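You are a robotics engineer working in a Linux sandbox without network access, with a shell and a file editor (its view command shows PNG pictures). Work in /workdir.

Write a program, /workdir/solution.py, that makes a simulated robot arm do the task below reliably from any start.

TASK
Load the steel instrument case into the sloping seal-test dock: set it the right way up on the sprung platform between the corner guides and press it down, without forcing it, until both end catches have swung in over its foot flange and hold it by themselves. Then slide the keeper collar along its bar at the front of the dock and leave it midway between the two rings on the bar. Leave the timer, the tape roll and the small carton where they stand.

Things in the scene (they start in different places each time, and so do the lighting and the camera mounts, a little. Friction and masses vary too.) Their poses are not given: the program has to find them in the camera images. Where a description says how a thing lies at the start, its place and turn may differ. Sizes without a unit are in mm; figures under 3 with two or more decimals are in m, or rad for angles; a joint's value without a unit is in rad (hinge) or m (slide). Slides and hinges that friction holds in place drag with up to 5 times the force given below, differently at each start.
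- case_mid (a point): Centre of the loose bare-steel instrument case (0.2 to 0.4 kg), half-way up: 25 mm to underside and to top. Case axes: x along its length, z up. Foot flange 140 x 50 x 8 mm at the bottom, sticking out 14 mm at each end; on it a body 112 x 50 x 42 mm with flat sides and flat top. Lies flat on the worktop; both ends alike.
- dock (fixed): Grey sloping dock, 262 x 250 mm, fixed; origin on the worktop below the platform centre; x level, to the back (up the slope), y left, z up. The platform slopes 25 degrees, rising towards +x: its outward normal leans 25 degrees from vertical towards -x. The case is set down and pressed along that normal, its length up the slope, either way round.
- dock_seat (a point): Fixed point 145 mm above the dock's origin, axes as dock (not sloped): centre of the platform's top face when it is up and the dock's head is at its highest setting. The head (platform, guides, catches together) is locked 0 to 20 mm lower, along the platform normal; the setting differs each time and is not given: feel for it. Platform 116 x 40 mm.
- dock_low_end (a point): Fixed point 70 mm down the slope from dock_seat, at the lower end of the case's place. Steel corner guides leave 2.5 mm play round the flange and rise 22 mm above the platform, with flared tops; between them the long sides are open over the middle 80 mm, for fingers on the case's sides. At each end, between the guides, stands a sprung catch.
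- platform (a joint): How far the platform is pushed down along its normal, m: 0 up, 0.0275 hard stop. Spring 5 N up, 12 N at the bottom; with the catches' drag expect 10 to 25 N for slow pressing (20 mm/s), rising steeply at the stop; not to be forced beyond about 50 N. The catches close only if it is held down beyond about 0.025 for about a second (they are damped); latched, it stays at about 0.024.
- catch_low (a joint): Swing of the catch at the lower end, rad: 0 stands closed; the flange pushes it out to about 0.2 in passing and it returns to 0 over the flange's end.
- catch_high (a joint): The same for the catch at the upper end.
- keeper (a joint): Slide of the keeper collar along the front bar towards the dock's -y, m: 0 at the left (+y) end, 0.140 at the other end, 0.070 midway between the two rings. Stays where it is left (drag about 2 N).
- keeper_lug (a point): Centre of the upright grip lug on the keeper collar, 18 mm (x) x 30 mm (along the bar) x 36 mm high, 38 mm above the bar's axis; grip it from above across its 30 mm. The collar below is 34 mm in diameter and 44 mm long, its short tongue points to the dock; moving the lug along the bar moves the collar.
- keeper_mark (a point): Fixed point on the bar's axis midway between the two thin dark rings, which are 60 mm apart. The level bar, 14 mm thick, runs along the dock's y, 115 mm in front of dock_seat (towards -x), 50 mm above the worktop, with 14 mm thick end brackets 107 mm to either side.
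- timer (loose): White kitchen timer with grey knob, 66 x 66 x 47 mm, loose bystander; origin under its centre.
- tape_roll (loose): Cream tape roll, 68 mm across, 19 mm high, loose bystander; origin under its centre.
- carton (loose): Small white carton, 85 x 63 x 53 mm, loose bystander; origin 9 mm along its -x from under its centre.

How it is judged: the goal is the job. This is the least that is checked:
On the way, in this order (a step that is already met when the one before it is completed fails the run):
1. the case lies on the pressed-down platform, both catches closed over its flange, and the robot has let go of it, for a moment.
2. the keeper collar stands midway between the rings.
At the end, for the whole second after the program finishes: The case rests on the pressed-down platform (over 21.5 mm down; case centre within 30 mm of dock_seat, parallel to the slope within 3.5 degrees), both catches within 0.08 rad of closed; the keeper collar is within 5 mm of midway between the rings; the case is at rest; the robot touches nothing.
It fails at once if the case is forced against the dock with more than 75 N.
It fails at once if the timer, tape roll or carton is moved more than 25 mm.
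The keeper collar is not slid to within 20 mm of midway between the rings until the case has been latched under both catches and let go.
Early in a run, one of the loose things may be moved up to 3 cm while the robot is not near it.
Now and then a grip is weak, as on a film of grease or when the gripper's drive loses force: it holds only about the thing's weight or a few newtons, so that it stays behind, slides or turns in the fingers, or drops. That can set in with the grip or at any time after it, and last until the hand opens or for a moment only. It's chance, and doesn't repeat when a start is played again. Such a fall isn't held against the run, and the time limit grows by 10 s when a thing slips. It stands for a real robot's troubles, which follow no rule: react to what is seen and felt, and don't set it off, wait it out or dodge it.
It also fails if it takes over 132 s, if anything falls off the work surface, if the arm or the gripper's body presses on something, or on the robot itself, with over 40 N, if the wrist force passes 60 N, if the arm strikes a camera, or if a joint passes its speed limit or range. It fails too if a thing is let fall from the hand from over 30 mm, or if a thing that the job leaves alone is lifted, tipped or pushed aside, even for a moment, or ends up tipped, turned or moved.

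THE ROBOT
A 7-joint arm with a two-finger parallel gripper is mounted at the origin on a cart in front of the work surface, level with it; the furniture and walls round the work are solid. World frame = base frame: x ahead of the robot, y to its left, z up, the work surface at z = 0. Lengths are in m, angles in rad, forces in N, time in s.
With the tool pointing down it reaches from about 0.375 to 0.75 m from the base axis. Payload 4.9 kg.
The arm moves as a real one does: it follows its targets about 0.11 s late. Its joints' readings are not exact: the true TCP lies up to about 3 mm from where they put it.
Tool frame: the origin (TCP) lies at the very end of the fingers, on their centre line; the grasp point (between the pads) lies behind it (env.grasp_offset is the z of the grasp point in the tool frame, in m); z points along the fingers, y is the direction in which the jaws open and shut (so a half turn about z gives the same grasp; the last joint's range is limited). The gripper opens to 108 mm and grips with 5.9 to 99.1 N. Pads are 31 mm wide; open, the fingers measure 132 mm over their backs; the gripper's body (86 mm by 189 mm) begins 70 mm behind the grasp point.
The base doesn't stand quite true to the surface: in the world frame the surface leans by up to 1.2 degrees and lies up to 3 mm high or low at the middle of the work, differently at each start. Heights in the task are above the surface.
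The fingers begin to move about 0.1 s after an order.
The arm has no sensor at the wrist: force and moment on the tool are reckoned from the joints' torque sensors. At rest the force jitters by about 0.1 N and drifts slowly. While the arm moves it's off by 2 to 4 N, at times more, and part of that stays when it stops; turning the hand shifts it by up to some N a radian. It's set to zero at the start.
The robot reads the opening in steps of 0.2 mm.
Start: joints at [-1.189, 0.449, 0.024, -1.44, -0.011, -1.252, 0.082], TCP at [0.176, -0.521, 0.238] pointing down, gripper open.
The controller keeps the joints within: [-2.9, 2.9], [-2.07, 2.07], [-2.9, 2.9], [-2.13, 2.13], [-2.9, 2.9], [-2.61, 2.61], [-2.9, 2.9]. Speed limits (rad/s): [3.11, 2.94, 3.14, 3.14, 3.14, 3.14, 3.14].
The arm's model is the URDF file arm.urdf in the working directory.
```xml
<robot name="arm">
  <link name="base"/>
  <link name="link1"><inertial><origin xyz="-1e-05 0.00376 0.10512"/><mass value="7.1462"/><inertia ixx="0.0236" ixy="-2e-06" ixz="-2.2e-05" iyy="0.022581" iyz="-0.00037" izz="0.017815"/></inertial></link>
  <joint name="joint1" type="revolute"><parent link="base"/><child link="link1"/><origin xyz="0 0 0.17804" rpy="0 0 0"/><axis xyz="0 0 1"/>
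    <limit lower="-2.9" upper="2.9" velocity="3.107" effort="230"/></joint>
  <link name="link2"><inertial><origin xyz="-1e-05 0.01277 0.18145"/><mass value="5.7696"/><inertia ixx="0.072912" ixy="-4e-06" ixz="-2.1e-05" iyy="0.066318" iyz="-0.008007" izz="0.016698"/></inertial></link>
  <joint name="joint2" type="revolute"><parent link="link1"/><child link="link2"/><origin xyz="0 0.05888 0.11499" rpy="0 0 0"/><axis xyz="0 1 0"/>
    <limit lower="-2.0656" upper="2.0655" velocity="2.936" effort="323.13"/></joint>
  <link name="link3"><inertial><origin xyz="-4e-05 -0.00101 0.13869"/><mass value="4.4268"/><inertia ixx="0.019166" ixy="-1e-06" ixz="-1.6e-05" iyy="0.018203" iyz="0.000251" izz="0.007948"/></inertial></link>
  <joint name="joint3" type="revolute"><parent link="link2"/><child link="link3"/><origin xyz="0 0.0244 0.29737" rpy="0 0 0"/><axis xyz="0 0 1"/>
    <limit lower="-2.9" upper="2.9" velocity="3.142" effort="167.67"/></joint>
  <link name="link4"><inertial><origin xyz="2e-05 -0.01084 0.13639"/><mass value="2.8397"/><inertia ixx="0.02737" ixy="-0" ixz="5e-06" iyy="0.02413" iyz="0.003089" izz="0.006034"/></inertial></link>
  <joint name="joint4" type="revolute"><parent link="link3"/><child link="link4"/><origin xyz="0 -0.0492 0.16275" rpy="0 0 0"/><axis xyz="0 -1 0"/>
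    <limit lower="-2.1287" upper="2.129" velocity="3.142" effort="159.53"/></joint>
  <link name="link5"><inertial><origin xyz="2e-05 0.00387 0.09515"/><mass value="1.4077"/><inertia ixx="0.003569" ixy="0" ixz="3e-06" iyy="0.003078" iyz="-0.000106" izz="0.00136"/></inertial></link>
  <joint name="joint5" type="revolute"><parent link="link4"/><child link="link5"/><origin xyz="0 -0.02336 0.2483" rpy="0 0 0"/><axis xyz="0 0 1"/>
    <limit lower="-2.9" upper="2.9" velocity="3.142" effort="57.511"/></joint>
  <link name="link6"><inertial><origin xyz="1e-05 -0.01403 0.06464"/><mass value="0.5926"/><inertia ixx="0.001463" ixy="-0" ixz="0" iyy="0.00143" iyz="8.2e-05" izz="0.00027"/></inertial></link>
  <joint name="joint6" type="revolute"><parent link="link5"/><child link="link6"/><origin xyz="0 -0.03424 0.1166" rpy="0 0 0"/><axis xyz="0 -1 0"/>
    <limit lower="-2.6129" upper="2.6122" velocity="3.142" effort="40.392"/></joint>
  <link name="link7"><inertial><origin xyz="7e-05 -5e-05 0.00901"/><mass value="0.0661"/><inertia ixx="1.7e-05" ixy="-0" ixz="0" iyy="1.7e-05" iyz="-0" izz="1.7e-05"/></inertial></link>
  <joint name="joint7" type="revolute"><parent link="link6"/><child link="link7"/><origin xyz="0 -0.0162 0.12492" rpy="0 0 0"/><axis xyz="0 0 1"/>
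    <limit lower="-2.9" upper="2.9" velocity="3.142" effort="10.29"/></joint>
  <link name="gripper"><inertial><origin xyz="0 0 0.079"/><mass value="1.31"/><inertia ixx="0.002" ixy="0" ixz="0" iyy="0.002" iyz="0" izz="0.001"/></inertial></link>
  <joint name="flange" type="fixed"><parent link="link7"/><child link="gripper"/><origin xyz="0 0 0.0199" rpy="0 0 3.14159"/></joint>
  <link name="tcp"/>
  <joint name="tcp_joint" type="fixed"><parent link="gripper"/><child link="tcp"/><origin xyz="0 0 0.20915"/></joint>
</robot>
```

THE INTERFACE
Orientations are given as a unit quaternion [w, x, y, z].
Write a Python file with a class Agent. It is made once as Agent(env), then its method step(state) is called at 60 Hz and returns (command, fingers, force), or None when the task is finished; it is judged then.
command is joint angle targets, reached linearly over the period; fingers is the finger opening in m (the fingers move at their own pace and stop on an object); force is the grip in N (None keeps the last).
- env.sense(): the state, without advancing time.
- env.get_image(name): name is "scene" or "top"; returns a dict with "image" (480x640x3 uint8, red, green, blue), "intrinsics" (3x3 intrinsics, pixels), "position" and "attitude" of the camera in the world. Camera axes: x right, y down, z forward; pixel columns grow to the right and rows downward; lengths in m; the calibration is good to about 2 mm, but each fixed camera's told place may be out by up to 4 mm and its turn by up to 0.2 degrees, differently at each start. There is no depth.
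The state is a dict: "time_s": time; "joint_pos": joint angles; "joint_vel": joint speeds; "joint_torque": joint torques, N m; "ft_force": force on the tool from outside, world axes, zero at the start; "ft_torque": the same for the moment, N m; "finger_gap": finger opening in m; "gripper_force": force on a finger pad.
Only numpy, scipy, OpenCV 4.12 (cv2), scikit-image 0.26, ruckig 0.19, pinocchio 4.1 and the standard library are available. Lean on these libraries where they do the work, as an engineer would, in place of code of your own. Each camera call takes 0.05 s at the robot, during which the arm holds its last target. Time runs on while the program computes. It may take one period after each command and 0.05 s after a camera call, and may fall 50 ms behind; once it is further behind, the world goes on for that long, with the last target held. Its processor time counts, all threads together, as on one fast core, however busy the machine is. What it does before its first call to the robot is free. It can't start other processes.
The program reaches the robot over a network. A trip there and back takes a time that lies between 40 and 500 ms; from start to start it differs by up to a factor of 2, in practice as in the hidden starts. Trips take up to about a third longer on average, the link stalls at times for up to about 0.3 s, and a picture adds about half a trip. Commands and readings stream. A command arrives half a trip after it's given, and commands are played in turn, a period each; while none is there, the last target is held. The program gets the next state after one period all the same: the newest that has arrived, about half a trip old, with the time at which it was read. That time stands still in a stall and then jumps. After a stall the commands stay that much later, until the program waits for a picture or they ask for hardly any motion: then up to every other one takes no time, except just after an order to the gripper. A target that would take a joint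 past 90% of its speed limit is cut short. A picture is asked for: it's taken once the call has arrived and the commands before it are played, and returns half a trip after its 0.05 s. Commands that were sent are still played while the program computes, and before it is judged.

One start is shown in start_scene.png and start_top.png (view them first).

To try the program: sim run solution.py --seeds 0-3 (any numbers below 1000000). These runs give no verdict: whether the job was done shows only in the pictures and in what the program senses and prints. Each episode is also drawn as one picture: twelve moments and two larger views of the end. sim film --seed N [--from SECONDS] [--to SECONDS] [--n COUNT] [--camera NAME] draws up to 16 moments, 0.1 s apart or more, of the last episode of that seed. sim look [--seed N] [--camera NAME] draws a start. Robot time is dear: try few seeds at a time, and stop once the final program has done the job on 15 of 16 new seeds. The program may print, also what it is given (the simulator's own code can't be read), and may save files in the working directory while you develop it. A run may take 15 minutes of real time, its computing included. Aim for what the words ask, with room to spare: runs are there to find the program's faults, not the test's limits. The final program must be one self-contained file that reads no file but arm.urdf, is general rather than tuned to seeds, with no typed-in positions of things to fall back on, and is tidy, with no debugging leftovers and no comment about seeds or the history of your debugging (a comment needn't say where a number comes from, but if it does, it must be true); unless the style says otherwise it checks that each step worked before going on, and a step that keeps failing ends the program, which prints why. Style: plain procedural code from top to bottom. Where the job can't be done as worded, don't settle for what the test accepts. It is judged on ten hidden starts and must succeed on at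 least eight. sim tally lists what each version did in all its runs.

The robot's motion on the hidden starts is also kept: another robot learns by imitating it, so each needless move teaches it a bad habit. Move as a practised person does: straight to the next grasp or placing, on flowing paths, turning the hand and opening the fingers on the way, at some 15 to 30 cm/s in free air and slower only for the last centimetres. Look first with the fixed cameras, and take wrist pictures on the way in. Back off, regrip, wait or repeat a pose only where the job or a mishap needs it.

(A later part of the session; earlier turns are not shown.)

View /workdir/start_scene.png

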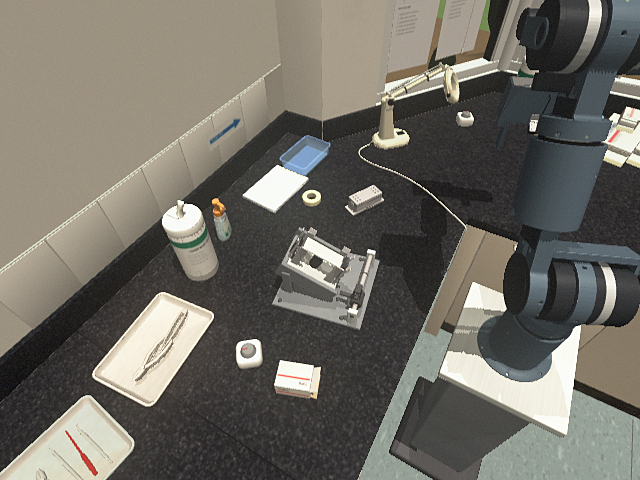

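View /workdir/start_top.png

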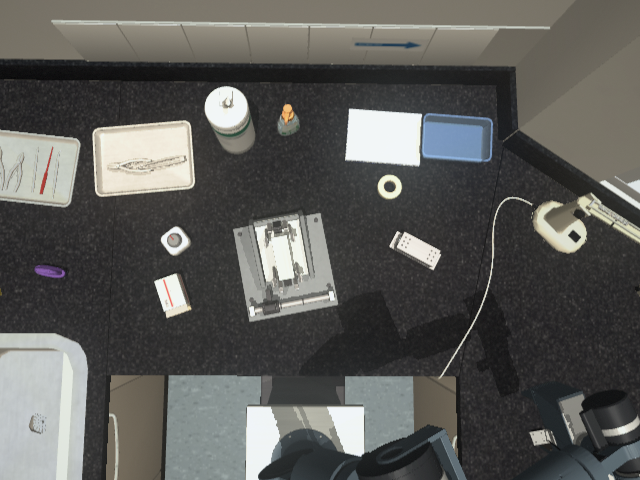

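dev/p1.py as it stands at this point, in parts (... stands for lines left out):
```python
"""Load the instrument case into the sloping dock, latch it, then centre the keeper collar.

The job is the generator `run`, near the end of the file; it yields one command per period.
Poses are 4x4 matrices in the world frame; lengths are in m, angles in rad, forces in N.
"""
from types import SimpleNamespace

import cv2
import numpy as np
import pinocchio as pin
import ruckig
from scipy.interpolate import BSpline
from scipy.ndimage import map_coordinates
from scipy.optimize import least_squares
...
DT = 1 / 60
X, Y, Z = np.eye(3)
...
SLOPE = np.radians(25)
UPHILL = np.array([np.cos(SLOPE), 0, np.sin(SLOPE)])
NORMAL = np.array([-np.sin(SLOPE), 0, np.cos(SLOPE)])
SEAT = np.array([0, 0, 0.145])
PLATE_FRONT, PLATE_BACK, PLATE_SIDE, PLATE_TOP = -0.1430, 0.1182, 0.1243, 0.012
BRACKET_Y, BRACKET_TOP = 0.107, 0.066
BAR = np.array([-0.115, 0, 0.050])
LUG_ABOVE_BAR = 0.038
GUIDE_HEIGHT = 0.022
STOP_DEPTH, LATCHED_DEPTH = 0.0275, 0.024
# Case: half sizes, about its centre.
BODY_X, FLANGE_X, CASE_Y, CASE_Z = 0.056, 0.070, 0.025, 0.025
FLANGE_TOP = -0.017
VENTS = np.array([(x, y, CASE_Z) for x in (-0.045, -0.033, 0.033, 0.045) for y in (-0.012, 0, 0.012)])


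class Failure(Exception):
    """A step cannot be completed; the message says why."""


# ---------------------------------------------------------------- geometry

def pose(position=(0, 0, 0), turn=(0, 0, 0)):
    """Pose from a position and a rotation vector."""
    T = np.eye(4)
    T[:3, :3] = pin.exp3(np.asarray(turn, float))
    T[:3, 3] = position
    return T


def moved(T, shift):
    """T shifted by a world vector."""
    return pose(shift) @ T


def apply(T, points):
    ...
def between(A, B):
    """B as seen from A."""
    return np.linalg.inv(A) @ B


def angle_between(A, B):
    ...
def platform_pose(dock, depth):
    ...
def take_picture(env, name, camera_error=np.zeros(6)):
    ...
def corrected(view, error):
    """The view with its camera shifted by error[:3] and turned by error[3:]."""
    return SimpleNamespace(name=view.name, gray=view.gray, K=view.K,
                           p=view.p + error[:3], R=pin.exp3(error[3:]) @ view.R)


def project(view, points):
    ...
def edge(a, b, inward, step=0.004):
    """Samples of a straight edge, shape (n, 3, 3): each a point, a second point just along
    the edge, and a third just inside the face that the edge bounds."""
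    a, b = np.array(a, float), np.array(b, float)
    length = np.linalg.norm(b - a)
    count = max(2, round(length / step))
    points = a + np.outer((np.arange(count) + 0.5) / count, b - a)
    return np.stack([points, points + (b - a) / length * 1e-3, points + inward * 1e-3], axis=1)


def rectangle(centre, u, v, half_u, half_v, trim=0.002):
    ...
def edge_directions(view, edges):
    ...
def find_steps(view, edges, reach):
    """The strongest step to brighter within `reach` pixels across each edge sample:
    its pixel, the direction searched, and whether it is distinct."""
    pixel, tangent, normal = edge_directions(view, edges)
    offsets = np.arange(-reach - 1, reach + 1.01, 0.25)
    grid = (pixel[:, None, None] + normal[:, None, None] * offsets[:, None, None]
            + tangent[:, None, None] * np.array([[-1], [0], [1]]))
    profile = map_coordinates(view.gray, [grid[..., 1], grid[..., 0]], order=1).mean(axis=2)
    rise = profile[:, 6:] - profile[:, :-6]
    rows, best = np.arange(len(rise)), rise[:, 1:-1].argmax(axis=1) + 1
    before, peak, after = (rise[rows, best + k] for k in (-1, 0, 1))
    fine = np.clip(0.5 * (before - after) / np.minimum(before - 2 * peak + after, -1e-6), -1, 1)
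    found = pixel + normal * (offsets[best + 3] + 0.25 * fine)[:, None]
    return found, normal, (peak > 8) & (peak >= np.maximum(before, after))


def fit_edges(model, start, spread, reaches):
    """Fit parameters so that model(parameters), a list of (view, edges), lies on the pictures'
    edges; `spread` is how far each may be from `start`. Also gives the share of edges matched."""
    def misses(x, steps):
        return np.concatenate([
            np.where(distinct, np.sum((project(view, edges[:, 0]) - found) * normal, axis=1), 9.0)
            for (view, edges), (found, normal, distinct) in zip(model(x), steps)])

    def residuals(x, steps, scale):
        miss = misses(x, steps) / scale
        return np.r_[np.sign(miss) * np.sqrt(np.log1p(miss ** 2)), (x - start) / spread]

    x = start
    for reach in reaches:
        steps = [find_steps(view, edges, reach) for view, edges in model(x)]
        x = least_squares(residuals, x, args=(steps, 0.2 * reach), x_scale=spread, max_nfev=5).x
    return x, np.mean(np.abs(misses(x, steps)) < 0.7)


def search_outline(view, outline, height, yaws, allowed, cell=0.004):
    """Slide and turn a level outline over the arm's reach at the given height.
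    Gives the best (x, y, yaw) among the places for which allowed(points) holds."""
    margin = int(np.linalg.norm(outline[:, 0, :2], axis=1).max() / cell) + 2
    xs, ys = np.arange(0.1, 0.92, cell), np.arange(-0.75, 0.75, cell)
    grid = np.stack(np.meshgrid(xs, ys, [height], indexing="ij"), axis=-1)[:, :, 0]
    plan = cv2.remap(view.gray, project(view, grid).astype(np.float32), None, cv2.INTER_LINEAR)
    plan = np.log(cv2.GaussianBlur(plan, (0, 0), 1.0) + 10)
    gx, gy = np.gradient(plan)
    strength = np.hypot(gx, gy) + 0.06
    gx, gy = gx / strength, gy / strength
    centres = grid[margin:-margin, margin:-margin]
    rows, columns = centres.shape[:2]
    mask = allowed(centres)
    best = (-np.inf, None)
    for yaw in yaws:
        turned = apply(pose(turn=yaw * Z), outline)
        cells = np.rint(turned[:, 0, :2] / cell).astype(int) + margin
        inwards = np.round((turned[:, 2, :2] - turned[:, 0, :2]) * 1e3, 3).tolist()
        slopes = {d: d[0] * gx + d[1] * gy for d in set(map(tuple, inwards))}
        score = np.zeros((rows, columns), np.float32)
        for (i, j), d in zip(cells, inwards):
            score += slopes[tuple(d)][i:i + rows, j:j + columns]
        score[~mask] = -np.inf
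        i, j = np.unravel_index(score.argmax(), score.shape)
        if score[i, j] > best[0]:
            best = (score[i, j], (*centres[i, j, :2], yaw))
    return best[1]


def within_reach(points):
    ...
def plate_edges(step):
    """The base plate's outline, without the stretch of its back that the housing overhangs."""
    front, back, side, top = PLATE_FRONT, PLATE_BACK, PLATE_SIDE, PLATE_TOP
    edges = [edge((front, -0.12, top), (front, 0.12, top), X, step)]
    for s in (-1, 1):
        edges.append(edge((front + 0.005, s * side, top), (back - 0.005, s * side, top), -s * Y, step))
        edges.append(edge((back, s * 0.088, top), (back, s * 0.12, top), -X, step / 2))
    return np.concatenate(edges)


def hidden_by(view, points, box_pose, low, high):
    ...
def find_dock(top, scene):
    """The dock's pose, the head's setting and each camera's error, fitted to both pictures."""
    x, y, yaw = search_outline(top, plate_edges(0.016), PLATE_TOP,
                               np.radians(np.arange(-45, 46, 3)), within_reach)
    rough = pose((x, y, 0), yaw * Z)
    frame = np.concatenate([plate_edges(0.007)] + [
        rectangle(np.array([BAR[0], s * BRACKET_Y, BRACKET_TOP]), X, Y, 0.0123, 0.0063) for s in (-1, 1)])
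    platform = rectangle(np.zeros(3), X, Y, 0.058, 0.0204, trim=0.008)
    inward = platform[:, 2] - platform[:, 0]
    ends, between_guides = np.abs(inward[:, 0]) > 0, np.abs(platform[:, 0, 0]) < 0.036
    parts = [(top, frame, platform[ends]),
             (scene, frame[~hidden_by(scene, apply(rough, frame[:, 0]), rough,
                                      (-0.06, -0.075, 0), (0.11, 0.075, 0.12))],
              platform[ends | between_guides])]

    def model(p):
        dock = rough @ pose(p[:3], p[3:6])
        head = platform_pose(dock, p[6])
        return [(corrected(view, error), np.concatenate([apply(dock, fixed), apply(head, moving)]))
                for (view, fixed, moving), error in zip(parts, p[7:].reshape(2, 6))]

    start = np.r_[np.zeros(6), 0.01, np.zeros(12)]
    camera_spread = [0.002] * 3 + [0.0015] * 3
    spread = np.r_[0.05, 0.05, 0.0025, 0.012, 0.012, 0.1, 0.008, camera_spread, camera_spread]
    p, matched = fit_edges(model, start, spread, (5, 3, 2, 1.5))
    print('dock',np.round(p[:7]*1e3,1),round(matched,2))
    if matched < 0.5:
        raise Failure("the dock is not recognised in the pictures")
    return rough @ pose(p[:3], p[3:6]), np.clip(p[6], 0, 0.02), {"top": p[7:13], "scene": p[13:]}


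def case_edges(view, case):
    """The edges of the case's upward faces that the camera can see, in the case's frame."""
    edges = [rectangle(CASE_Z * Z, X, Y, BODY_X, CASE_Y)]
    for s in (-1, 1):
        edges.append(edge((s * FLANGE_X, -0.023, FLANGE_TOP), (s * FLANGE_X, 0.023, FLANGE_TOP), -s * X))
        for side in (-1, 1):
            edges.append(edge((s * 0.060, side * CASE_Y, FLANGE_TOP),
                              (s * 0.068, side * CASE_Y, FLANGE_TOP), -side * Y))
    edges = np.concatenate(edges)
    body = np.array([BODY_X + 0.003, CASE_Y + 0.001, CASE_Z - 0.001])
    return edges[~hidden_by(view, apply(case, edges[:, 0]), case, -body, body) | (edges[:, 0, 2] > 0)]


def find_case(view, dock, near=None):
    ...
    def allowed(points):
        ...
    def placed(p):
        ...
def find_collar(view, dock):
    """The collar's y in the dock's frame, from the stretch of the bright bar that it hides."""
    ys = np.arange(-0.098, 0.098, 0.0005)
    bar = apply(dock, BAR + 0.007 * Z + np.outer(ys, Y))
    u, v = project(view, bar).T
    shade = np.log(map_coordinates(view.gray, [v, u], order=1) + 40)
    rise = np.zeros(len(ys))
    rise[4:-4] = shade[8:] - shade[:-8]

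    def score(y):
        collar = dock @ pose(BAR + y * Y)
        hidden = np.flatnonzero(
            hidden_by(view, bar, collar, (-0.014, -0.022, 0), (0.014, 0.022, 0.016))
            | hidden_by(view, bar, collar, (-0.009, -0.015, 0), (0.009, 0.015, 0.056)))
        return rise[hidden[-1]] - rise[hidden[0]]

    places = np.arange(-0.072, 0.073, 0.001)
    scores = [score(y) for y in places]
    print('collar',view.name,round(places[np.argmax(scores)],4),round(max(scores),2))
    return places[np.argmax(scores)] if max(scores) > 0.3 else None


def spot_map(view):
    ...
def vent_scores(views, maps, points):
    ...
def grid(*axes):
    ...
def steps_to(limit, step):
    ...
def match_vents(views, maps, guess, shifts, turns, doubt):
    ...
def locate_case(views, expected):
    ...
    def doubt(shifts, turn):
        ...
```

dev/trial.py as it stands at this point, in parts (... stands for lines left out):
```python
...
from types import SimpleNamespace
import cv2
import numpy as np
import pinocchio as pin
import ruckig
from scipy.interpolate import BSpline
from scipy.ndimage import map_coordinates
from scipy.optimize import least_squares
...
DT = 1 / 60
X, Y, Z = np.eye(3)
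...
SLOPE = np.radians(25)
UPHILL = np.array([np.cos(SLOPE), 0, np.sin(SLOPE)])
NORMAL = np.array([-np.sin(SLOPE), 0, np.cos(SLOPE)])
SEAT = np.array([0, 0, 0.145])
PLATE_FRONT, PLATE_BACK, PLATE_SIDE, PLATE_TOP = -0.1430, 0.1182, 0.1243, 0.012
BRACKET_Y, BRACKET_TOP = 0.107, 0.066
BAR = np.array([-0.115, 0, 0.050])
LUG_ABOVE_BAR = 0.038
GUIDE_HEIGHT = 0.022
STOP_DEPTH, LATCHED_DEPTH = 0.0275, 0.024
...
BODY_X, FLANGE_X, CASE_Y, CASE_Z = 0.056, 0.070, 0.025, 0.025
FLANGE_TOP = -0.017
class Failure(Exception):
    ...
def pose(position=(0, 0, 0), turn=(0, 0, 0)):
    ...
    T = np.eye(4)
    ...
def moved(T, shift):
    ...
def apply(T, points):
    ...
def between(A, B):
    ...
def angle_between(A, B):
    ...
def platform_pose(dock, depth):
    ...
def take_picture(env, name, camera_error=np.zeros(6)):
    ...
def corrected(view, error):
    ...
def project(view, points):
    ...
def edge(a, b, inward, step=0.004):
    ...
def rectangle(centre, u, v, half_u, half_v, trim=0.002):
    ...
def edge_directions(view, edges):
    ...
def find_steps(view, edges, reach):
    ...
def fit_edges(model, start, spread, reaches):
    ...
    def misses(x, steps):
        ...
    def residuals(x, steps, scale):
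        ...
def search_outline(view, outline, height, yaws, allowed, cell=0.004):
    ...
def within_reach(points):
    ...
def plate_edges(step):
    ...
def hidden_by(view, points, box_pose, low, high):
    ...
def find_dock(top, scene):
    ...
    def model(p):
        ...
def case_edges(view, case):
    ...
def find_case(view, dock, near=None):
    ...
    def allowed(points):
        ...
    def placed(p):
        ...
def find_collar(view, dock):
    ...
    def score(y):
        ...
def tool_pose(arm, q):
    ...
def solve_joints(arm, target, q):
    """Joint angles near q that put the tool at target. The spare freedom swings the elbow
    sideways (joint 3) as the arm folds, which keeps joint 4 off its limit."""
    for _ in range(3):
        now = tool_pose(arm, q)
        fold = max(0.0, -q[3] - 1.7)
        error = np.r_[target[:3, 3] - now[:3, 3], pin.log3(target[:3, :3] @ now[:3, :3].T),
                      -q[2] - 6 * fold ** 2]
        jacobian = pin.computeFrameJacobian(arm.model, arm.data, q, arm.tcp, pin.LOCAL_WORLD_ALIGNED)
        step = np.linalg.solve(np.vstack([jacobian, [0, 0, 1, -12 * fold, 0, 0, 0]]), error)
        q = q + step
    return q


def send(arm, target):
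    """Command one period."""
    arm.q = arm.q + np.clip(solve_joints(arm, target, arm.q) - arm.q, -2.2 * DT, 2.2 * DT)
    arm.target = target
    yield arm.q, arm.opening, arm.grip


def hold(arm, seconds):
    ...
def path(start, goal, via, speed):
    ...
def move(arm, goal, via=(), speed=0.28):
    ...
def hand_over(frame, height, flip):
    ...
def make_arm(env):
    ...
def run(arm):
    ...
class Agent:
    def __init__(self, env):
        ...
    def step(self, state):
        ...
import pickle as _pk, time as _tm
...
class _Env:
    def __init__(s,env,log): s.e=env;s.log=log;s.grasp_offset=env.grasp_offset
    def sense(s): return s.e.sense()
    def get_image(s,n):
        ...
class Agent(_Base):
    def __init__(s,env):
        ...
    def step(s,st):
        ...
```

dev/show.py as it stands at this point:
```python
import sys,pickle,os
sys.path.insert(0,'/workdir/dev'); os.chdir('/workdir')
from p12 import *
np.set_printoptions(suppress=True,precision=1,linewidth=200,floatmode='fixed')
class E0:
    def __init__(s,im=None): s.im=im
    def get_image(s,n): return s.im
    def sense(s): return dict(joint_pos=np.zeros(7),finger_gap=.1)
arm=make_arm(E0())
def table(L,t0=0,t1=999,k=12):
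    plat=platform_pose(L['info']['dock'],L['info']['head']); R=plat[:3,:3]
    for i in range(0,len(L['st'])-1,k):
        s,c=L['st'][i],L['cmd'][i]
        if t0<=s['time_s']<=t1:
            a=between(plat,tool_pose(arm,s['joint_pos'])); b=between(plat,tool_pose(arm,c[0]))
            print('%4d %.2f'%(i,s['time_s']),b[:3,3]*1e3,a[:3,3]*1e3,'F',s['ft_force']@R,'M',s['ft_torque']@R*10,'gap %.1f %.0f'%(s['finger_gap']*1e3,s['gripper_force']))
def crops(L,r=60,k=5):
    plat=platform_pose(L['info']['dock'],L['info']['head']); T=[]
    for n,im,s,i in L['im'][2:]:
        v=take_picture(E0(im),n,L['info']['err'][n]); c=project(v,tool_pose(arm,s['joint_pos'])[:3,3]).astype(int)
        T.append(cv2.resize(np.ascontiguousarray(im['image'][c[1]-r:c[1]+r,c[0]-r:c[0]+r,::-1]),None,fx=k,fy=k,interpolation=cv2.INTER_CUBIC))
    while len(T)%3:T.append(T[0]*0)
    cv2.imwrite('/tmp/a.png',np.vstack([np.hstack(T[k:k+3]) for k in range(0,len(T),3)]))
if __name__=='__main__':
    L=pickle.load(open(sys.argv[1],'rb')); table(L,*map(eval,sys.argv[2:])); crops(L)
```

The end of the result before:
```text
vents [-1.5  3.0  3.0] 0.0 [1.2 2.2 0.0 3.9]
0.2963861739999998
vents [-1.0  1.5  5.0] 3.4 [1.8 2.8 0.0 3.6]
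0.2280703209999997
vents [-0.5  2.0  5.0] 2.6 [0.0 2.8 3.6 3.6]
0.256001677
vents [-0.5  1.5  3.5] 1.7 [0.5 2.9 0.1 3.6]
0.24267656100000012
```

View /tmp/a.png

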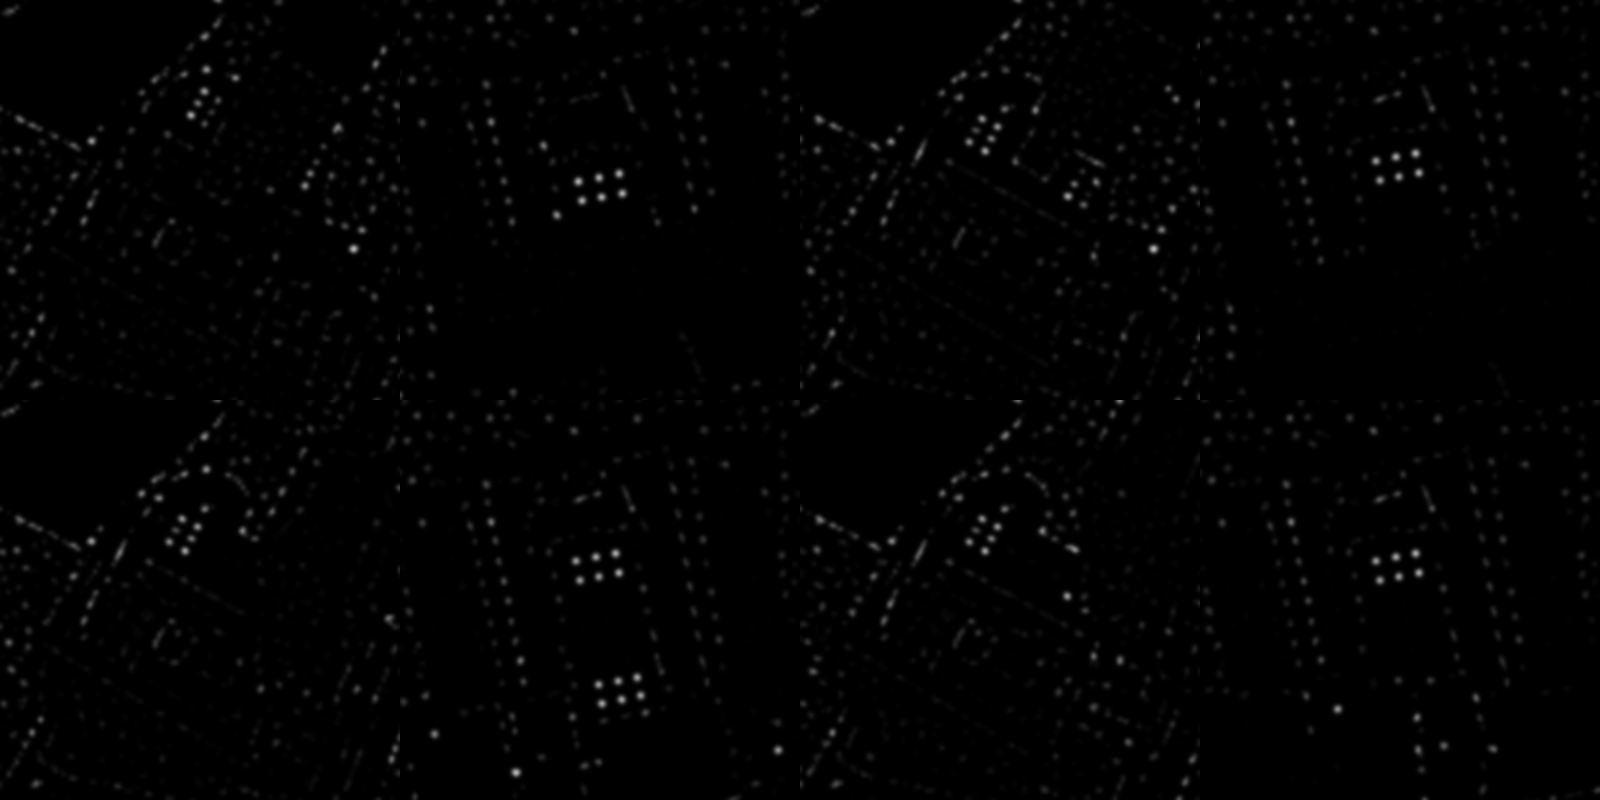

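```bash
cd /workdir/dev; cp p1.py p1_old.py; cat > ../solution.py <<'E'
"""Load the instrument case into the sloping dock, latch it, then centre the keeper collar.

The job is the generator `run`, near the end of the file; it yields one command per period.
Poses are 4x4 matrices in the world frame; lengths are in m, angles in rad, forces in N.
"""
from collections import deque
from types import SimpleNamespace

import cv2
import numpy as np
import pinocchio as pin
import ruckig
from scipy.interpolate import BSpline
from scipy.ndimage import map_coordinates
from scipy.optimize import least_squares

cv2.setNumThreads(1)

DT = 1 / 60
X, Y, Z = np.eye(3)

# The dock, in its own frame. Plate and bracket sizes were measured in camera pictures.
SLOPE = np.radians(25)
SEAT = np.array([0, 0, 0.145])
PLATE_FRONT, PLATE_BACK, PLATE_SIDE, PLATE_TOP = -0.1430, 0.1182, 0.1243, 0.012
BRACKET_Y, BRACKET_TOP = 0.107, 0.066
BAR = np.array([-0.115, 0, 0.050])
LUG_WIDTH, LUG_ABOVE_BAR = 0.030, 0.038
GUIDE_HEIGHT, STOP_DEPTH, LATCHED_DEPTH = 0.022, 0.0275, 0.024

# The case, about its centre. The vent holes in its top were measured in camera pictures.
BODY_X, FLANGE_X, CASE_Y, CASE_Z, FLANGE_TOP = 0.056, 0.070, 0.025, 0.025, -0.017
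VENTS = np.array([(x, y, CASE_Z) for x in (-0.045, -0.033, 0.033, 0.045) for y in (-0.012, 0, 0.012)])

OPEN_FOR_CASE, OPEN_IN_DOCK = 0.078, 0.066
CARRY_GRIP, ENTRY_GRIP, PRESS_GRIP, LUG_GRIP = 60.0, 20.0, 45.0, 30.0
PRESS_SPEED = 0.02
TRIES = 4


class Failure(Exception):
    """A step cannot be completed; the message says why."""


# ---------------------------------------------------------------- geometry

def pose(position=(0, 0, 0), turn=(0, 0, 0)):
    """Pose from a position and a rotation vector."""
    T = np.eye(4)
    T[:3, :3] = pin.exp3(np.asarray(turn, float))
    T[:3, 3] = position
    return T


def moved(T, shift):
    """T shifted by a world vector."""
    return pose(shift) @ T


def apply(T, points):
    return points @ T[:3, :3].T + T[:3, 3]


def between(A, B):
    """B as seen from A."""
    return np.linalg.inv(A) @ B


def angle_between(A, B):
    return np.linalg.norm(pin.log3(A[:3, :3].T @ B[:3, :3]))


def grid(*axes):
    """Every combination of the axes' values, one per row."""
    return np.stack(np.meshgrid(*axes, indexing="ij"), axis=-1).reshape(-1, len(axes))


def either_way(limit, step):
    count = round(limit / step)
    return np.arange(-count, count + 1) * step


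def platform_pose(dock, setting):
    """Centre of the raised platform's top at the head's setting: x up the slope, z the normal."""
    return dock @ pose(SEAT, -SLOPE * Y) @ pose(-setting * Z)


def hand_over(frame, height):
    """Tool pose pointing down the frame's z, fingertips at `height`, jaws along its y."""
    return frame @ pose(height * Z, np.pi * X)


# ---------------------------------------------------------------- pictures

def take_picture(env, name, camera_error=np.zeros(6)):
    shot = env.get_image(name)
    w, x, y, z = shot["attitude"]
    gray = cv2.GaussianBlur(shot["image"].astype(np.float32).mean(axis=2), (0, 0), 0.5)
    view = SimpleNamespace(gray=gray, K=shot["intrinsics"], p=shot["position"],
                           R=pin.Quaternion(w, x, y, z).normalized().matrix())
    return corrected(view, camera_error)


def corrected(view, error):
    """The view with its camera shifted by error[:3] and turned by error[3:]."""
    return SimpleNamespace(gray=view.gray, K=view.K, p=view.p + error[:3], R=pin.exp3(error[3:]) @ view.R)


def project(view, points):
    rays = (points - view.p).reshape(-1, 3) @ (view.R @ view.K.T)
    return (rays[:, :2] / rays[:, 2:]).reshape(*points.shape[:-1], 2)


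def hidden_by(view, points, box, low, high):
    """Which points have a box (pose, and corners in its own frame) between them and the camera."""
    to_box = np.linalg.inv(box)
    eye = apply(to_box, view.p)
    ray = apply(to_box, points) - eye
    a, b = (np.array(low) - eye) / ray, (np.array(high) - eye) / ray
    enter, leave = np.minimum(a, b).max(axis=1), np.maximum(a, b).min(axis=1)
    return (enter < leave) & (enter < 1)


def within_reach(points):
    radius = np.linalg.norm(points[..., :2], axis=-1)
    return (radius > 0.3) & (radius < 0.8)


# ---------------------------------------------------------------- finding things by their edges

def edge(a, b, inward, step=0.004):
    """Samples of a straight edge, shape (n, 3, 3): each a point, a second point just along
    the edge, and a third just inside the bright face that the edge bounds."""
    a, b = np.array(a, float), np.array(b, float)
    length = np.linalg.norm(b - a)
    count = max(2, round(length / step))
    points = a + np.outer((np.arange(count) + 0.5) / count, b - a)
    return np.stack([points, points + (b - a) / length * 1e-3, points + inward * 1e-3], axis=1)


def rectangle(centre, half_x, half_y, trim=0.002):
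    """The four edges of a level rectangle, short of its corners."""
    return np.concatenate([
        edge(centre + s * a * half_a - b * (half_b - trim),
             centre + s * a * half_a + b * (half_b - trim), -s * a)
        for a, b, half_a, half_b in ((X, Y, half_x, half_y), (Y, X, half_y, half_x))
        for s in (-1, 1)])


def find_steps(view, edges, reach):
    """The strongest step to brighter within `reach` pixels across each edge sample:
    its pixel, the direction searched, and whether it is distinct."""
    pixel, ahead, inside = np.moveaxis(project(view, edges), 1, 0)
    tangent = (ahead - pixel) / np.linalg.norm(ahead - pixel, axis=1, keepdims=True)
    normal = tangent[:, ::-1] * [-1, 1]
    normal *= np.sign(np.sum((inside - pixel) * normal, axis=1, keepdims=True))
    offsets = np.arange(-reach - 1, reach + 1.01, 0.25)
    strip = (pixel[:, None, None] + normal[:, None, None] * offsets[:, None, None]
             + tangent[:, None, None] * np.array([[-1], [0], [1]]))
    profile = map_coordinates(view.gray, [strip[..., 1], strip[..., 0]], order=1).mean(axis=2)
    rise = profile[:, 6:] - profile[:, :-6]
    rows, best = np.arange(len(rise)), rise[:, 1:-1].argmax(axis=1) + 1
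    before, peak, after = (rise[rows, best + k] for k in (-1, 0, 1))
    fine = np.clip(0.5 * (before - after) / np.minimum(before - 2 * peak + after, -1e-6), -1, 1)
    found = pixel + normal * (offsets[best + 3] + 0.25 * fine)[:, None]
    return found, normal, (peak > 8) & (peak >= np.maximum(before, after))


def fit_edges(model, start, spread, reaches):
    """Fit parameters so that model(parameters), a list of (view, edges), lies on the pictures'
    edges; `spread` is how far each may be from `start`. Also gives the share of edges matched."""
    def misses(x, steps):
        return np.concatenate([
            np.where(distinct, np.sum((project(view, edges[:, 0]) - found) * normal, axis=1), 9.0)
            for (view, edges), (found, normal, distinct) in zip(model(x), steps)])

    def residuals(x, steps, scale):
        miss = misses(x, steps) / scale
        return np.r_[np.sign(miss) * np.sqrt(np.log1p(miss ** 2)), (x - start) / spread]

    x = start
    for reach in reaches:
        steps = [find_steps(view, edges, reach) for view, edges in model(x)]
        x = least_squares(residuals, x, args=(steps, 0.2 * reach), x_scale=spread, max_nfev=5).x
    return x, np.mean(np.abs(misses(x, steps)) < 0.7)


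def search_outline(view, outline, height, yaws, allowed, cell=0.004):
    """Slide and turn a level outline over the arm's reach at the given height.
    Gives the best (x, y, yaw) among the places for which allowed(points) holds."""
    margin = int(np.linalg.norm(outline[:, 0, :2], axis=1).max() / cell) + 2
    xs, ys = np.arange(0.1, 0.92, cell), np.arange(-0.75, 0.75, cell)
    places = grid(xs, ys, [height]).reshape(len(xs), len(ys), 3)
    plan = cv2.remap(view.gray, project(view, places).astype(np.float32), None, cv2.INTER_LINEAR)
    gx, gy = np.gradient(np.log(cv2.GaussianBlur(plan, (0, 0), 1.0) + 10))
    strength = np.hypot(gx, gy) + 0.06
    gx, gy = gx / strength, gy / strength
    centres = places[margin:-margin, margin:-margin]
    rows, columns = centres.shape[:2]
    barred = np.where(allowed(centres), 0, -1e6).astype(np.float32)
    best = (-np.inf, None)
    for yaw in yaws:
        turned = apply(pose(turn=yaw * Z), outline)
        cells = np.rint(turned[:, 0, :2] / cell).astype(int) + margin
        inwards = np.round((turned[:, 2, :2] - turned[:, 0, :2]) * 1e3, 3).tolist()
        slopes = {d: d[0] * gx + d[1] * gy for d in set(map(tuple, inwards))}
        score = barred.copy()
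        for (i, j), d in zip(cells, inwards):
            score += slopes[tuple(d)][i:i + rows, j:j + columns]
        i, j = np.unravel_index(score.argmax(), score.shape)
        if score[i, j] > best[0]:
            best = (score[i, j], (*centres[i, j, :2], yaw))
    return best[1]


def plate_edges(step):
    """The base plate's outline, without the stretch of its back that the housing overhangs."""
    front, back, side, top = PLATE_FRONT, PLATE_BACK, PLATE_SIDE, PLATE_TOP
    edges = [edge((front, -0.12, top), (front, 0.12, top), X, step)]
    for s in (-1, 1):
        edges.append(edge((front + 0.005, s * side, top), (back - 0.005, s * side, top), -s * Y, step))
        edges.append(edge((back, s * 0.088, top), (back, s * 0.12, top), -X, step / 2))
    return np.concatenate(edges)


def find_dock(top, scene):
    """The poses of dock and platform, and both cameras' errors, fitted to the two pictures."""
    x, y, yaw = search_outline(top, plate_edges(0.016), PLATE_TOP,
                               np.radians(either_way(45, 3)), within_reach)
    rough = pose((x, y, 0), yaw * Z)
    frame = np.concatenate([plate_edges(0.007)] + [
        rectangle(np.array([BAR[0], s * BRACKET_Y, BRACKET_TOP]), 0.0123, 0.0063) for s in (-1, 1)])
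    behind_housing = hidden_by(scene, apply(rough, frame[:, 0]), rough,
                               (-0.06, -0.075, 0), (0.11, 0.075, 0.12))
    platform = rectangle(np.zeros(3), 0.058, 0.0204, trim=0.008)
    along = np.abs(platform[:, 0, 0])
    ends, between_guides = along > 0.055, along < 0.036
    parts = [(top, frame, platform[ends]),
             (scene, frame[~behind_housing], platform[ends | between_guides])]

    def model(p):
        dock = rough @ pose(p[:3], p[3:6])
        head = platform_pose(dock, p[6])
        return [(corrected(view, error), np.concatenate([apply(dock, fixed), apply(head, moving)]))
                for (view, fixed, moving), error in zip(parts, p[7:].reshape(2, 6))]

    start = np.r_[np.zeros(6), 0.01, np.zeros(12)]
    camera_spread = [0.002] * 3 + [0.0015] * 3
    spread = np.r_[0.05, 0.05, 0.0025, 0.012, 0.012, 0.1, 0.008, camera_spread, camera_spread]
    p, matched = fit_edges(model, start, spread, (5, 3, 2, 1.5))
    print('dock',np.round(p[6]*1e3,1),round(matched,2)) #DBG
    if matched < 0.5:
        raise Failure("the dock is not recognised in the pictures")
    dock = rough @ pose(p[:3], p[3:6])
    return dock, platform_pose(dock, np.clip(p[6], 0, 0.02)), {"top": p[7:13], "scene": p[13:]}


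def case_edges(view, case):
    """The edges of the case's upward faces that the camera can see, in the case's frame."""
    edges = [rectangle(CASE_Z * Z, BODY_X, CASE_Y)]
    for s in (-1, 1):
        edges.append(edge((s * FLANGE_X, -0.023, FLANGE_TOP), (s * FLANGE_X, 0.023, FLANGE_TOP), -s * X))
        for side in (-1, 1):
            edges.append(edge((s * 0.060, side * CASE_Y, FLANGE_TOP),
                              (s * 0.068, side * CASE_Y, FLANGE_TOP), -side * Y))
    edges = np.concatenate(edges)
    body = np.array([BODY_X + 0.003, CASE_Y + 0.001, CASE_Z - 0.001])
    return edges[~hidden_by(view, apply(case, edges[:, 0]), case, -body, body) | (edges[:, 0, 2] > 0)]


def find_case_on_worktop(view, dock, before=None):
    """The pose of the case lying flat beside the dock, or None if it is not seen.
    With `before` given, it is looked for only about that earlier pose."""
    def allowed(points):
        if before is not None:
            return np.linalg.norm(points[..., :2] - before[:2, 3], axis=-1) < 0.045
        x, y, _ = np.moveaxis(apply(np.linalg.inv(dock), points), -1, 0)
        return within_reach(points) & ((np.abs(y) > 0.14) | (x < -0.155) | (x > 0.135))

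    def fit(rough):
        def placed(p):
            return rough @ pose((p[0], p[1], 0), p[2] * Z)

        edges = case_edges(view, rough)
        p, matched = fit_edges(lambda p: [(view, apply(placed(p), edges))], np.zeros(3),
                               np.array([0.02, 0.02, 0.2]), (4, 2.5, 1.5))
        return placed(p), matched

    x, y, yaw = search_outline(view, rectangle(np.zeros(3), BODY_X, CASE_Y)[::2], dock[2, 3] + 2 * CASE_Z,
                               np.radians(np.arange(0, 180, 6)), allowed)
    local = between(dock, pose((x, y, 2 * CASE_Z), yaw * Z))
    found = dock @ pose((*local[:2, 3], CASE_Z), np.arctan2(local[1, 0], local[0, 0]) * Z)
    # The search can take a flange end for a body end, so the fit also starts to either side.
    starts = [found @ pose(shift * X) for shift in (-0.013, 0, 0.013)]
    case, matched = max(map(fit, starts if before is None else starts + [before]), key=lambda f: f[1])
    print('case',np.round(case[:3,3]*1e3,1),round(matched,2)) #DBG
    return case if matched > 0.6 else None


def find_collar(view, dock):
    """The collar's y in the dock's frame, from the stretch of the bright bar that it hides."""
    ys = either_way(0.098, 0.0005)
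    bar = apply(dock, BAR + 0.007 * Z + np.outer(ys, Y))
    u, v = project(view, bar).T
    shade = np.log(map_coordinates(view.gray, [v, u], order=1) + 40)
    rise = np.zeros(len(ys))
    rise[4:-4] = shade[8:] - shade[:-8]

    def score(y):
        collar = dock @ pose(BAR + y * Y)
        hidden = np.flatnonzero(
            hidden_by(view, bar, collar, (-0.014, -0.022, 0), (0.014, 0.022, 0.016))
            | hidden_by(view, bar, collar, (-0.009, -0.015, 0), (0.009, 0.015, 0.056)))
        return rise[hidden[-1]] - rise[hidden[0]]

    places = either_way(0.072, 0.001)
    scores = [score(y) for y in places]
    print('collar',round(places[np.argmax(scores)]*1e3,1),round(max(scores),2)) #DBG
    if max(scores) < 0.2:
        raise Failure("the keeper collar is not recognised in the picture")
    return places[np.argmax(scores)]


# ---------------------------------------------------------------- finding the case by its vent holes

def spot_map(view):
    """At twice the picture's size, 0 to 1: how much darker each point is than all round it."""
    large = cv2.resize(view.gray, None, fx=2, fy=2, interpolation=cv2.INTER_CUBIC)
    shade = np.log(large.clip(0) + 10)
    ring = np.zeros((9, 9), np.uint8)
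    ring[[0, 8, 4, 4, 1, 1, 7, 7], [4, 4, 0, 8, 1, 7, 1, 7]] = 1
    return cv2.GaussianBlur(np.clip(4 * (cv2.erode(shade, ring) - shade), 0, 1), (0, 0), 1.0)


def spots_at(view, spots, points):
    """The spot map read at world points of shape (n, m, 3)."""
    return cv2.remap(spots, (2 * project(view, points) + 0.5).astype(np.float32), None, cv2.INTER_LINEAR)


def match_vents(views, maps, guess, shifts, turns, trust):
    """Of all the shifts and turns of `guess`, in its own frame, the one that puts the vent holes
    on most spots; `trust` favours the small ones. Also gives the spots per group of holes and view."""
    world_shifts = (shifts @ guess[:3, :3].T)[:, None]
    forfeit = trust * 40 * np.linalg.norm(shifts, axis=1)
    best = (-np.inf,)
    for turn in turns:
        points = apply(guess @ pose(turn=turn), VENTS) + world_shifts
        seen = np.hstack([spots_at(view, spots, points) for view, spots in zip(views, maps)])
        score = seen.sum(axis=1) - forfeit - trust * 3 * np.linalg.norm(turn)
        i = score.argmax()
        if score[i] > best[0]:
            best = (score[i], shifts[i], turn, seen[i].reshape(-1, 2, 6).sum(axis=2))
    return best[1:]


def find_case_near(views, expected):
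    """The pose of the case near where it is expected, in the hand or in the dock, or None.
    It may have slid along its length or its height, and turned about its width."""
    maps = [spot_map(view) for view in views]
    shifts = grid(either_way(0.02, 0.0025), either_way(0.01, 0.0025), either_way(0.0325, 0.0025))
    turns = np.outer(either_way(0.42, 0.06), Y)
    shift, turn, _ = match_vents(views, maps, expected, shifts, turns, trust=1)
    shifts = shift + grid(*[either_way(0.0025, 0.0005)] * 3)
    turns = turn + np.outer(either_way(0.06, 0.015), Y)
    shift, turn, seen = match_vents(views, maps, expected, shifts, turns, trust=1)
    print('vents',np.round(shift*1e3,1),np.round(np.degrees(turn[1]),1),np.round(seen.ravel(),1)) #DBG
    return expected @ pose(shift, turn) if seen.sum(axis=1).min() > 1.0 and seen.sum() > 3.5 else None


def find_fallen_case(views):
    """The pose of the case wherever it lies with its top in sight of both cameras, or None."""
    maps = [spot_map(view) for view in views]
    top, group = views[0], VENTS[6:] - VENTS[6:].mean(axis=0)

    # One group of holes in the top picture gives a line of sight and a heading.
    places = grid(np.arange(0.25, 0.8, 0.002), np.arange(-0.6, 0.5, 0.002), [0.1])
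    places = places[within_reach(places)]
    places = places[spots_at(top, maps[0], places.reshape(-1, 1, 3)[:, None].squeeze(1)[:32000]).ravel() > 0.2]
    return None


# ---------------------------------------------------------------- moving the arm

def make_arm(env):
    model = pin.buildModelFromUrdf("arm.urdf")
    state = env.sense()
    arm = SimpleNamespace(env=env, model=model, data=model.createData(), tcp=model.getFrameId("tcp"),
                          state=state, q=np.array(state["joint_pos"]),
                          opening=state["finger_gap"], grip=CARRY_GRIP)
    arm.target = tool_pose(arm, arm.q)
    return arm


def tool_pose(arm, q):
    pin.framesForwardKinematics(arm.model, arm.data, q)
    return arm.data.oMf[arm.tcp].homogeneous.copy()


def solve_joints(arm, target, q):
    """Joint angles near q that put the tool at target. The spare freedom swings the elbow
    sideways (joint 3) as the arm folds, which keeps joint 4 off its limit."""
    for _ in range(3):
        now = tool_pose(arm, q)
        fold = max(0.0, -q[3] - 1.7)
        error = np.r_[target[:3, 3] - now[:3, 3], pin.log3(target[:3, :3] @ now[:3, :3].T),
                      -q[2] - 6 * fold ** 2]
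        jacobian = pin.computeFrameJacobian(arm.model, arm.data, q, arm.tcp, pin.LOCAL_WORLD_ALIGNED)
        q = q + np.linalg.solve(np.vstack([jacobian, [0, 0, 1, -12 * fold, 0, 0, 0]]), error)
    return q


def send(arm, target):
    """Command one period."""
    q = solve_joints(arm, target, arm.q)
    if np.any(np.abs(q) > arm.model.upperPositionLimit - 0.02):
        raise Failure("the way leads out of the joints' range")
    arm.q = arm.q + np.clip(q - arm.q, -2.2 * DT, 2.2 * DT)
    arm.target = target
    yield arm.q, arm.opening, arm.grip


def hold(arm, seconds, until=lambda: False):
    """Stand still for at most this long; tells whether until() came true."""
    for _ in range(round(seconds / DT)):
        if until():
            return True
        yield arm.q, arm.opening, arm.grip
    return False


def move(arm, goal, via=(), speed=0.28, end_speed=0.0, alarm=lambda: False):
    """Move along a smooth curve that the `via` points draw towards them, turning the hand on
    the way. If alarm() comes true, brake to a stop and give False."""
    start = arm.target
    points = np.array([start[:3, 3], *via, goal[:3, 3]])
    degree = min(2, len(points) - 1)
    knots = np.r_[np.zeros(degree), np.linspace(0, 1, len(points) - degree + 1), np.ones(degree)]
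    curve = BSpline(knots, points, degree)(np.linspace(0, 1, 600))
    along = np.r_[0, np.cumsum(np.linalg.norm(np.diff(curve, axis=0), axis=1) + 1e-9)]
    turn = pin.log3(start[:3, :3].T @ goal[:3, :3])
    length = max(along[-1], 0.2 * np.linalg.norm(turn))

    limits, timing = ruckig.InputParameter(1), ruckig.Trajectory(1)
    limits.target_position, limits.target_velocity = [length], [end_speed]
    limits.max_velocity, limits.max_acceleration, limits.max_jerk = [speed], [0.7], [4.0]
    ruckig.Ruckig(1).calculate(limits, timing)

    t, pace = 0.0, 1.0
    while t < timing.duration and pace > 0:
        if pace < 1 or alarm():
            pace -= DT / 0.3
        t = min(t + pace * DT, timing.duration)
        share = timing.at_time(t)[0][0] / length
        turned = np.clip((share - 0.08) / 0.84, 0, 1)
        target = start @ pose(turn=turn * turned ** 2 * (3 - 2 * turned))
        target[:3, 3] = [np.interp(share * along[-1], along, column) for column in curve.T]
        yield from send(arm, target)
    return pace == 1


def holding(arm, width):
    return abs(arm.state["finger_gap"] - width) < 0.004


def close_on(arm, width, grip):
    """Close the fingers; tells whether they hold something of this width."""
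    arm.opening, arm.grip = width - 0.012, grip
    yield from hold(arm, 2.0, lambda: arm.state["gripper_force"] > 0.5 * grip
                    or arm.state["finger_gap"] < width - 0.008)
    return holding(arm, width)


def open_to(arm, opening):
    arm.opening = opening
    if not (yield from hold(arm, 2.5, lambda: arm.state["finger_gap"] > opening - 0.008)):
        raise Failure("the fingers do not open")


def look(arm, site, *cameras):
    """Let the arm catch up with its target, then take pictures."""
    yield from hold(arm, 0.15)
    return [take_picture(arm.env, name, site.camera_errors[name]) for name in cameras]


# ---------------------------------------------------------------- the steps of the job

def survey(arm):
    """Find dock, platform, collar and case from the starting pose."""
    top, scene = take_picture(arm.env, "top"), take_picture(arm.env, "scene")
    dock, platform, errors = find_dock(top, scene)
    top, scene = corrected(top, errors["top"]), corrected(scene, errors["scene"])
    # side_error: how much further to the dock's left the cameras see the hand than the joints put it.
    site = SimpleNamespace(dock=dock, platform=platform, camera_errors=errors, side_error=0.0,
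                           collar=find_collar(top, dock), lookout=arm.target)
    arm.info=dict(dock=dock,plat=platform,err=errors) #DBG
    case = find_case_on_worktop(top, dock)
    if case is None:
        case = find_case_on_worktop(scene, dock)
    if case is None:
        raise Failure("the case is not seen on the worktop")
    return site, case


def handiest(arm, site, case):
    """The case's pose, end for end if that saves the hand turning on the way to it and on to the dock."""
    def turning(option):
        return angle_between(arm.target, hand_over(option, 0)) + angle_between(option, site.platform)

    return min(case, case @ pose(turn=np.pi * Z), key=turning)


def pick_up(arm, site, case):
    """Grip the case across its middle; gives its pose in the tool frame, or None."""
    arm.opening = OPEN_FOR_CASE
    above = hand_over(handiest(arm, site, case), 0.13)
    yield from move(arm, above, [np.r_[above[:2, 3], max(above[2, 3] + 0.04, arm.target[2, 3])]])
    scene, = yield from look(arm, site, "scene")
    case = find_case_on_worktop(scene, site.dock, before=case)
    if case is None:
        return None
    case = min(case, case @ pose(turn=np.pi * Z), key=lambda c: angle_between(arm.target, hand_over(c, 0)))
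    grasp = hand_over(case, arm.env.grasp_offset)
    yield from move(arm, grasp, [apply(case, 0.085 * Z)], speed=0.2)
    gripped = yield from close_on(arm, 2 * CASE_Y, CARRY_GRIP)
    return between(grasp, case) if gripped else None


def carry_to_guides(arm, site, in_hand):
    """Carry the case over the dock, see how it sits in the hand there, and bring it square to
    the guides' tops. Gives the tool pose that would rest it on the raised platform, or None."""
    def dropped():
        return not holding(arm, 2 * CASE_Y)

    platform, normal = site.platform, site.platform[:3, 2]
    on_platform = platform @ pose(CASE_Z * Z)
    to_entry = (GUIDE_HEIGHT + 0.002) * normal
    hover = moved(on_platform, to_entry + 0.006 * normal + 0.025 * Z) @ np.linalg.inv(in_hand)
    here, there = arm.target[:3, 3], hover[:3, 3]
    via = [np.r_[here[:2], there[2] + 0.035], there + 0.045 * Z]
    if not (yield from move(arm, hover, via, alarm=dropped)):
        return None

    views = yield from look(arm, site, "scene", "top")
    arm.state = arm.env.sense()
    hand = tool_pose(arm, arm.state["joint_pos"])
    case = find_case_near(views, hand @ in_hand)
    if case is None or dropped():
        return None
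    offset = between(hand @ in_hand, case)
    site.side_error = offset[1, 3]
    seated = on_platform @ np.linalg.inv(in_hand @ offset)

    entry = moved(seated, to_entry)
    arm.rest_force = arm.state["ft_force"]
    arrived = yield from move(arm, entry, [entry[:3, 3] + 0.012 * normal], speed=0.1,
                              end_speed=PRESS_SPEED, alarm=dropped)
    return seated if arrived else None


def press(arm, site, seated, gripping):
    """Press the case along the normal to the platform's stop and keep it there while the catches
    close. `seated` is the tool pose with the case on the raised platform. Tells whether the stop was felt.

    Readings come late and the arm is stiff, so wherever something hard may be met the target
    leads the last known position only by as much as makes a safe force."""
    axes = site.platform[:3, :3]
    start = arm.target
    aim = (start[:3, 3] - seated[:3, 3]) @ axes
    heights = deque(maxlen=24)
    surface, touched, stalled_since = 0.0, False, None
    deadline = arm.state["time_s"] + 14
    while arm.state["time_s"] < deadline:
        now = arm.state["time_s"]
        force = (arm.state["ft_force"] - arm.rest_force) @ axes
        height = (tool_pose(arm, arm.state["joint_pos"])[:3, 3] - seated[:3, 3]) @ axes[:, 2]
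        if not heights or now > heights[-1][0]:
            heights.append((now, height))
        if not touched and force[2] > 4.5:
            surface, touched = np.clip(height, 0, 0.012), True
            print('touch',round(height*1e3,1)) #DBG
        if gripping and not holding(arm, 2 * CASE_Y) or height < -STOP_DEPTH - 0.007:
            return False

        stalled = force[2] > 15 and len(heights) == heights.maxlen and heights[0][1] - height < 0.0003
        stalled_since = (stalled_since or now) if stalled else None
        if stalled and now - stalled_since > 0.7:
            print('stop',round(height*1e3,1),np.round(force,1),np.round(aim*1e3,1)) #DBG
            return height < -STOP_DEPTH + 0.008

        arm.grip = ENTRY_GRIP if aim[2] > 0.004 else PRESS_GRIP
        clear_to = surface - STOP_DEPTH + 0.002
        floor = min(height, clear_to) - 0.003 if force[2] < 28 else height - 0.003
        if force[2] > 42:
            aim[2] += 0.004 * DT
        elif force[2] < 34:
            aim[2] -= np.clip(6 * (aim[2] - floor), 0, PRESS_SPEED) * DT
        # Give way to the guides.
        aim[:2] += 0.0002 * (force[:2] - np.clip(force[:2], -4, 4)) * DT
        yield from send(arm, moved(seated, axes @ aim))
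    return False


def let_go_and_check(arm, site):
    """Let go, draw back along the normal and look: gives the case's pose on the platform, or None."""
    normal = site.platform[:3, 2]
    arm.opening = OPEN_IN_DOCK
    yield from move(arm, moved(arm.target, 0.004 * normal), speed=0.02)
    yield from open_to(arm, OPEN_IN_DOCK)
    rise = 0.105 - between(site.platform, arm.target)[2, 3]
    yield from move(arm, moved(arm.target, max(rise, 0.01) * normal))
    views = yield from look(arm, site, "scene", "top")
    case = find_case_near(views, site.platform @ pose((CASE_Z - LATCHED_DEPTH) * Z))
    return None if case is None else between(site.platform, case)


def slide_keeper(arm, site):
    """Slide the collar to the middle of the bar, and check it in a picture."""
    left = site.dock[:3, 1]
    for _ in range(TRIES):
        lug = site.dock @ pose(BAR + (site.collar - site.side_error) * Y + LUG_ABOVE_BAR * Z)
        yield from move(arm, hand_over(lug, -0.008), [np.r_[lug[:2, 3], arm.target[2, 3]]], speed=0.25)
        if (yield from close_on(arm, LUG_WIDTH, LUG_GRIP)):
            yield from move(arm, moved(arm.target, -site.collar * left), speed=0.1)
            yield from hold(arm, 0.1)
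        yield from open_to(arm, LUG_WIDTH + 0.026)
        yield from move(arm, moved(arm.target, 0.12 * Z))
        scene, = yield from look(arm, site, "scene")
        site.collar = find_collar(scene, site.dock)
        if abs(site.collar) < 0.0035:
            return
    raise Failure("the keeper collar does not stay midway between the rings")


def run(arm):
    try:
        site, case = survey(arm)
        in_hand = yield from pick_up(arm, site, case)
        if in_hand is None: raise Failure('pick')
        seated = yield from carry_to_guides(arm, site, in_hand)
        if seated is None:
            yield from look(arm, site, "scene", "top")
            raise Failure('carry')
        print('press',(yield from press(arm, site, seated, True)))
        c = yield from let_go_and_check(arm, site)
        yield from slide_keeper(arm, site)
    except Failure as reason:
        print(f"Stopped: {reason}.")


class Agent:
    def __init__(self, env):
        self.arm = make_arm(env)
        self.job = run(self.arm)

    def step(self, state):
        self.arm.state = state
        return next(self.job, None)
E
cp ../solution.py work.py
cat > mk.sh <<'E'
cd /workdir/dev; cat work.py logger.py > trial.py; grep -v '#DBG' work.py > ../solution.py
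E
sed -i 's/from p12 import/from work import/; s/platform_pose(L\[.info.\]\[.dock.\],L\[.info.\]\[.head.\])/L["info"]["plat"]/' show.py
sh mk.sh; cd ..; time sim run dev/trial.py --seeds 0-2
```

```text
seed 0: stopped at 5.38 s: the force at the wrist passed 60 N (5.38 s, 0.29 s of it while the program computed)
  peaks (forces smoothed over 0.04 s; joint_speed as a share of its limit): {'wrist_N': 77.19, 'joint_speed': 0.25}
  printed:
    /workdir/logs/628921799217523072.pkl
    dock 6.3 0.98
    collar 69.0 1.17
    case [526.5 -88.3  27.3] 0.85
    case [527.1 -87.9  27.3] 0.81
seed 1: stopped at 5.18 s: the force at the wrist passed 60 N (5.18 s, 0.17 s of it while the program computed)
  peaks (forces smoothed over 0.04 s; joint_speed as a share of its limit): {'wrist_N': 70.27, 'joint_speed': 0.61}
  printed:
    /workdir/logs/249411799217523008.pkl
    dock 3.4 0.95
    collar 45.0 0.66
    case [ 507.9 -318.8   25.3] 0.91
    case [ 508.  -318.1   25.3] 0.88
seed 2: stopped at 13.74 s: the force at the wrist passed 60 N (13.74 s, 0.42 s of it while the program computed)
  peaks (forces smoothed over 0.04 s; joint_speed as a share of its limit): {'wrist_N': 61.3, 'joint_speed': 0.37}
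  printed:
    /workdir/logs/320861799217523008.pkl
    dock 0.8 0.98
    collar 57.0 0.74
    case [ 524.7 -179.8   23.3] 0.92
    case [ 539.3 -168.6   23.4] 0.96
    vents [-1.5  5.5  1. ] 0.0 [4.2 0.  0.  4. ]
    touch -0.4
seed 0 drawn, picture: /workdir/pics/film_29_0.png
seed 1 drawn, picture: /workdir/pics/film_29_1.png
seed 2 drawn, picture: /workdir/pics/film_29_2.png
3 run

real	0m24.734s
user	0m0.033s
sys	0m0.014s
```

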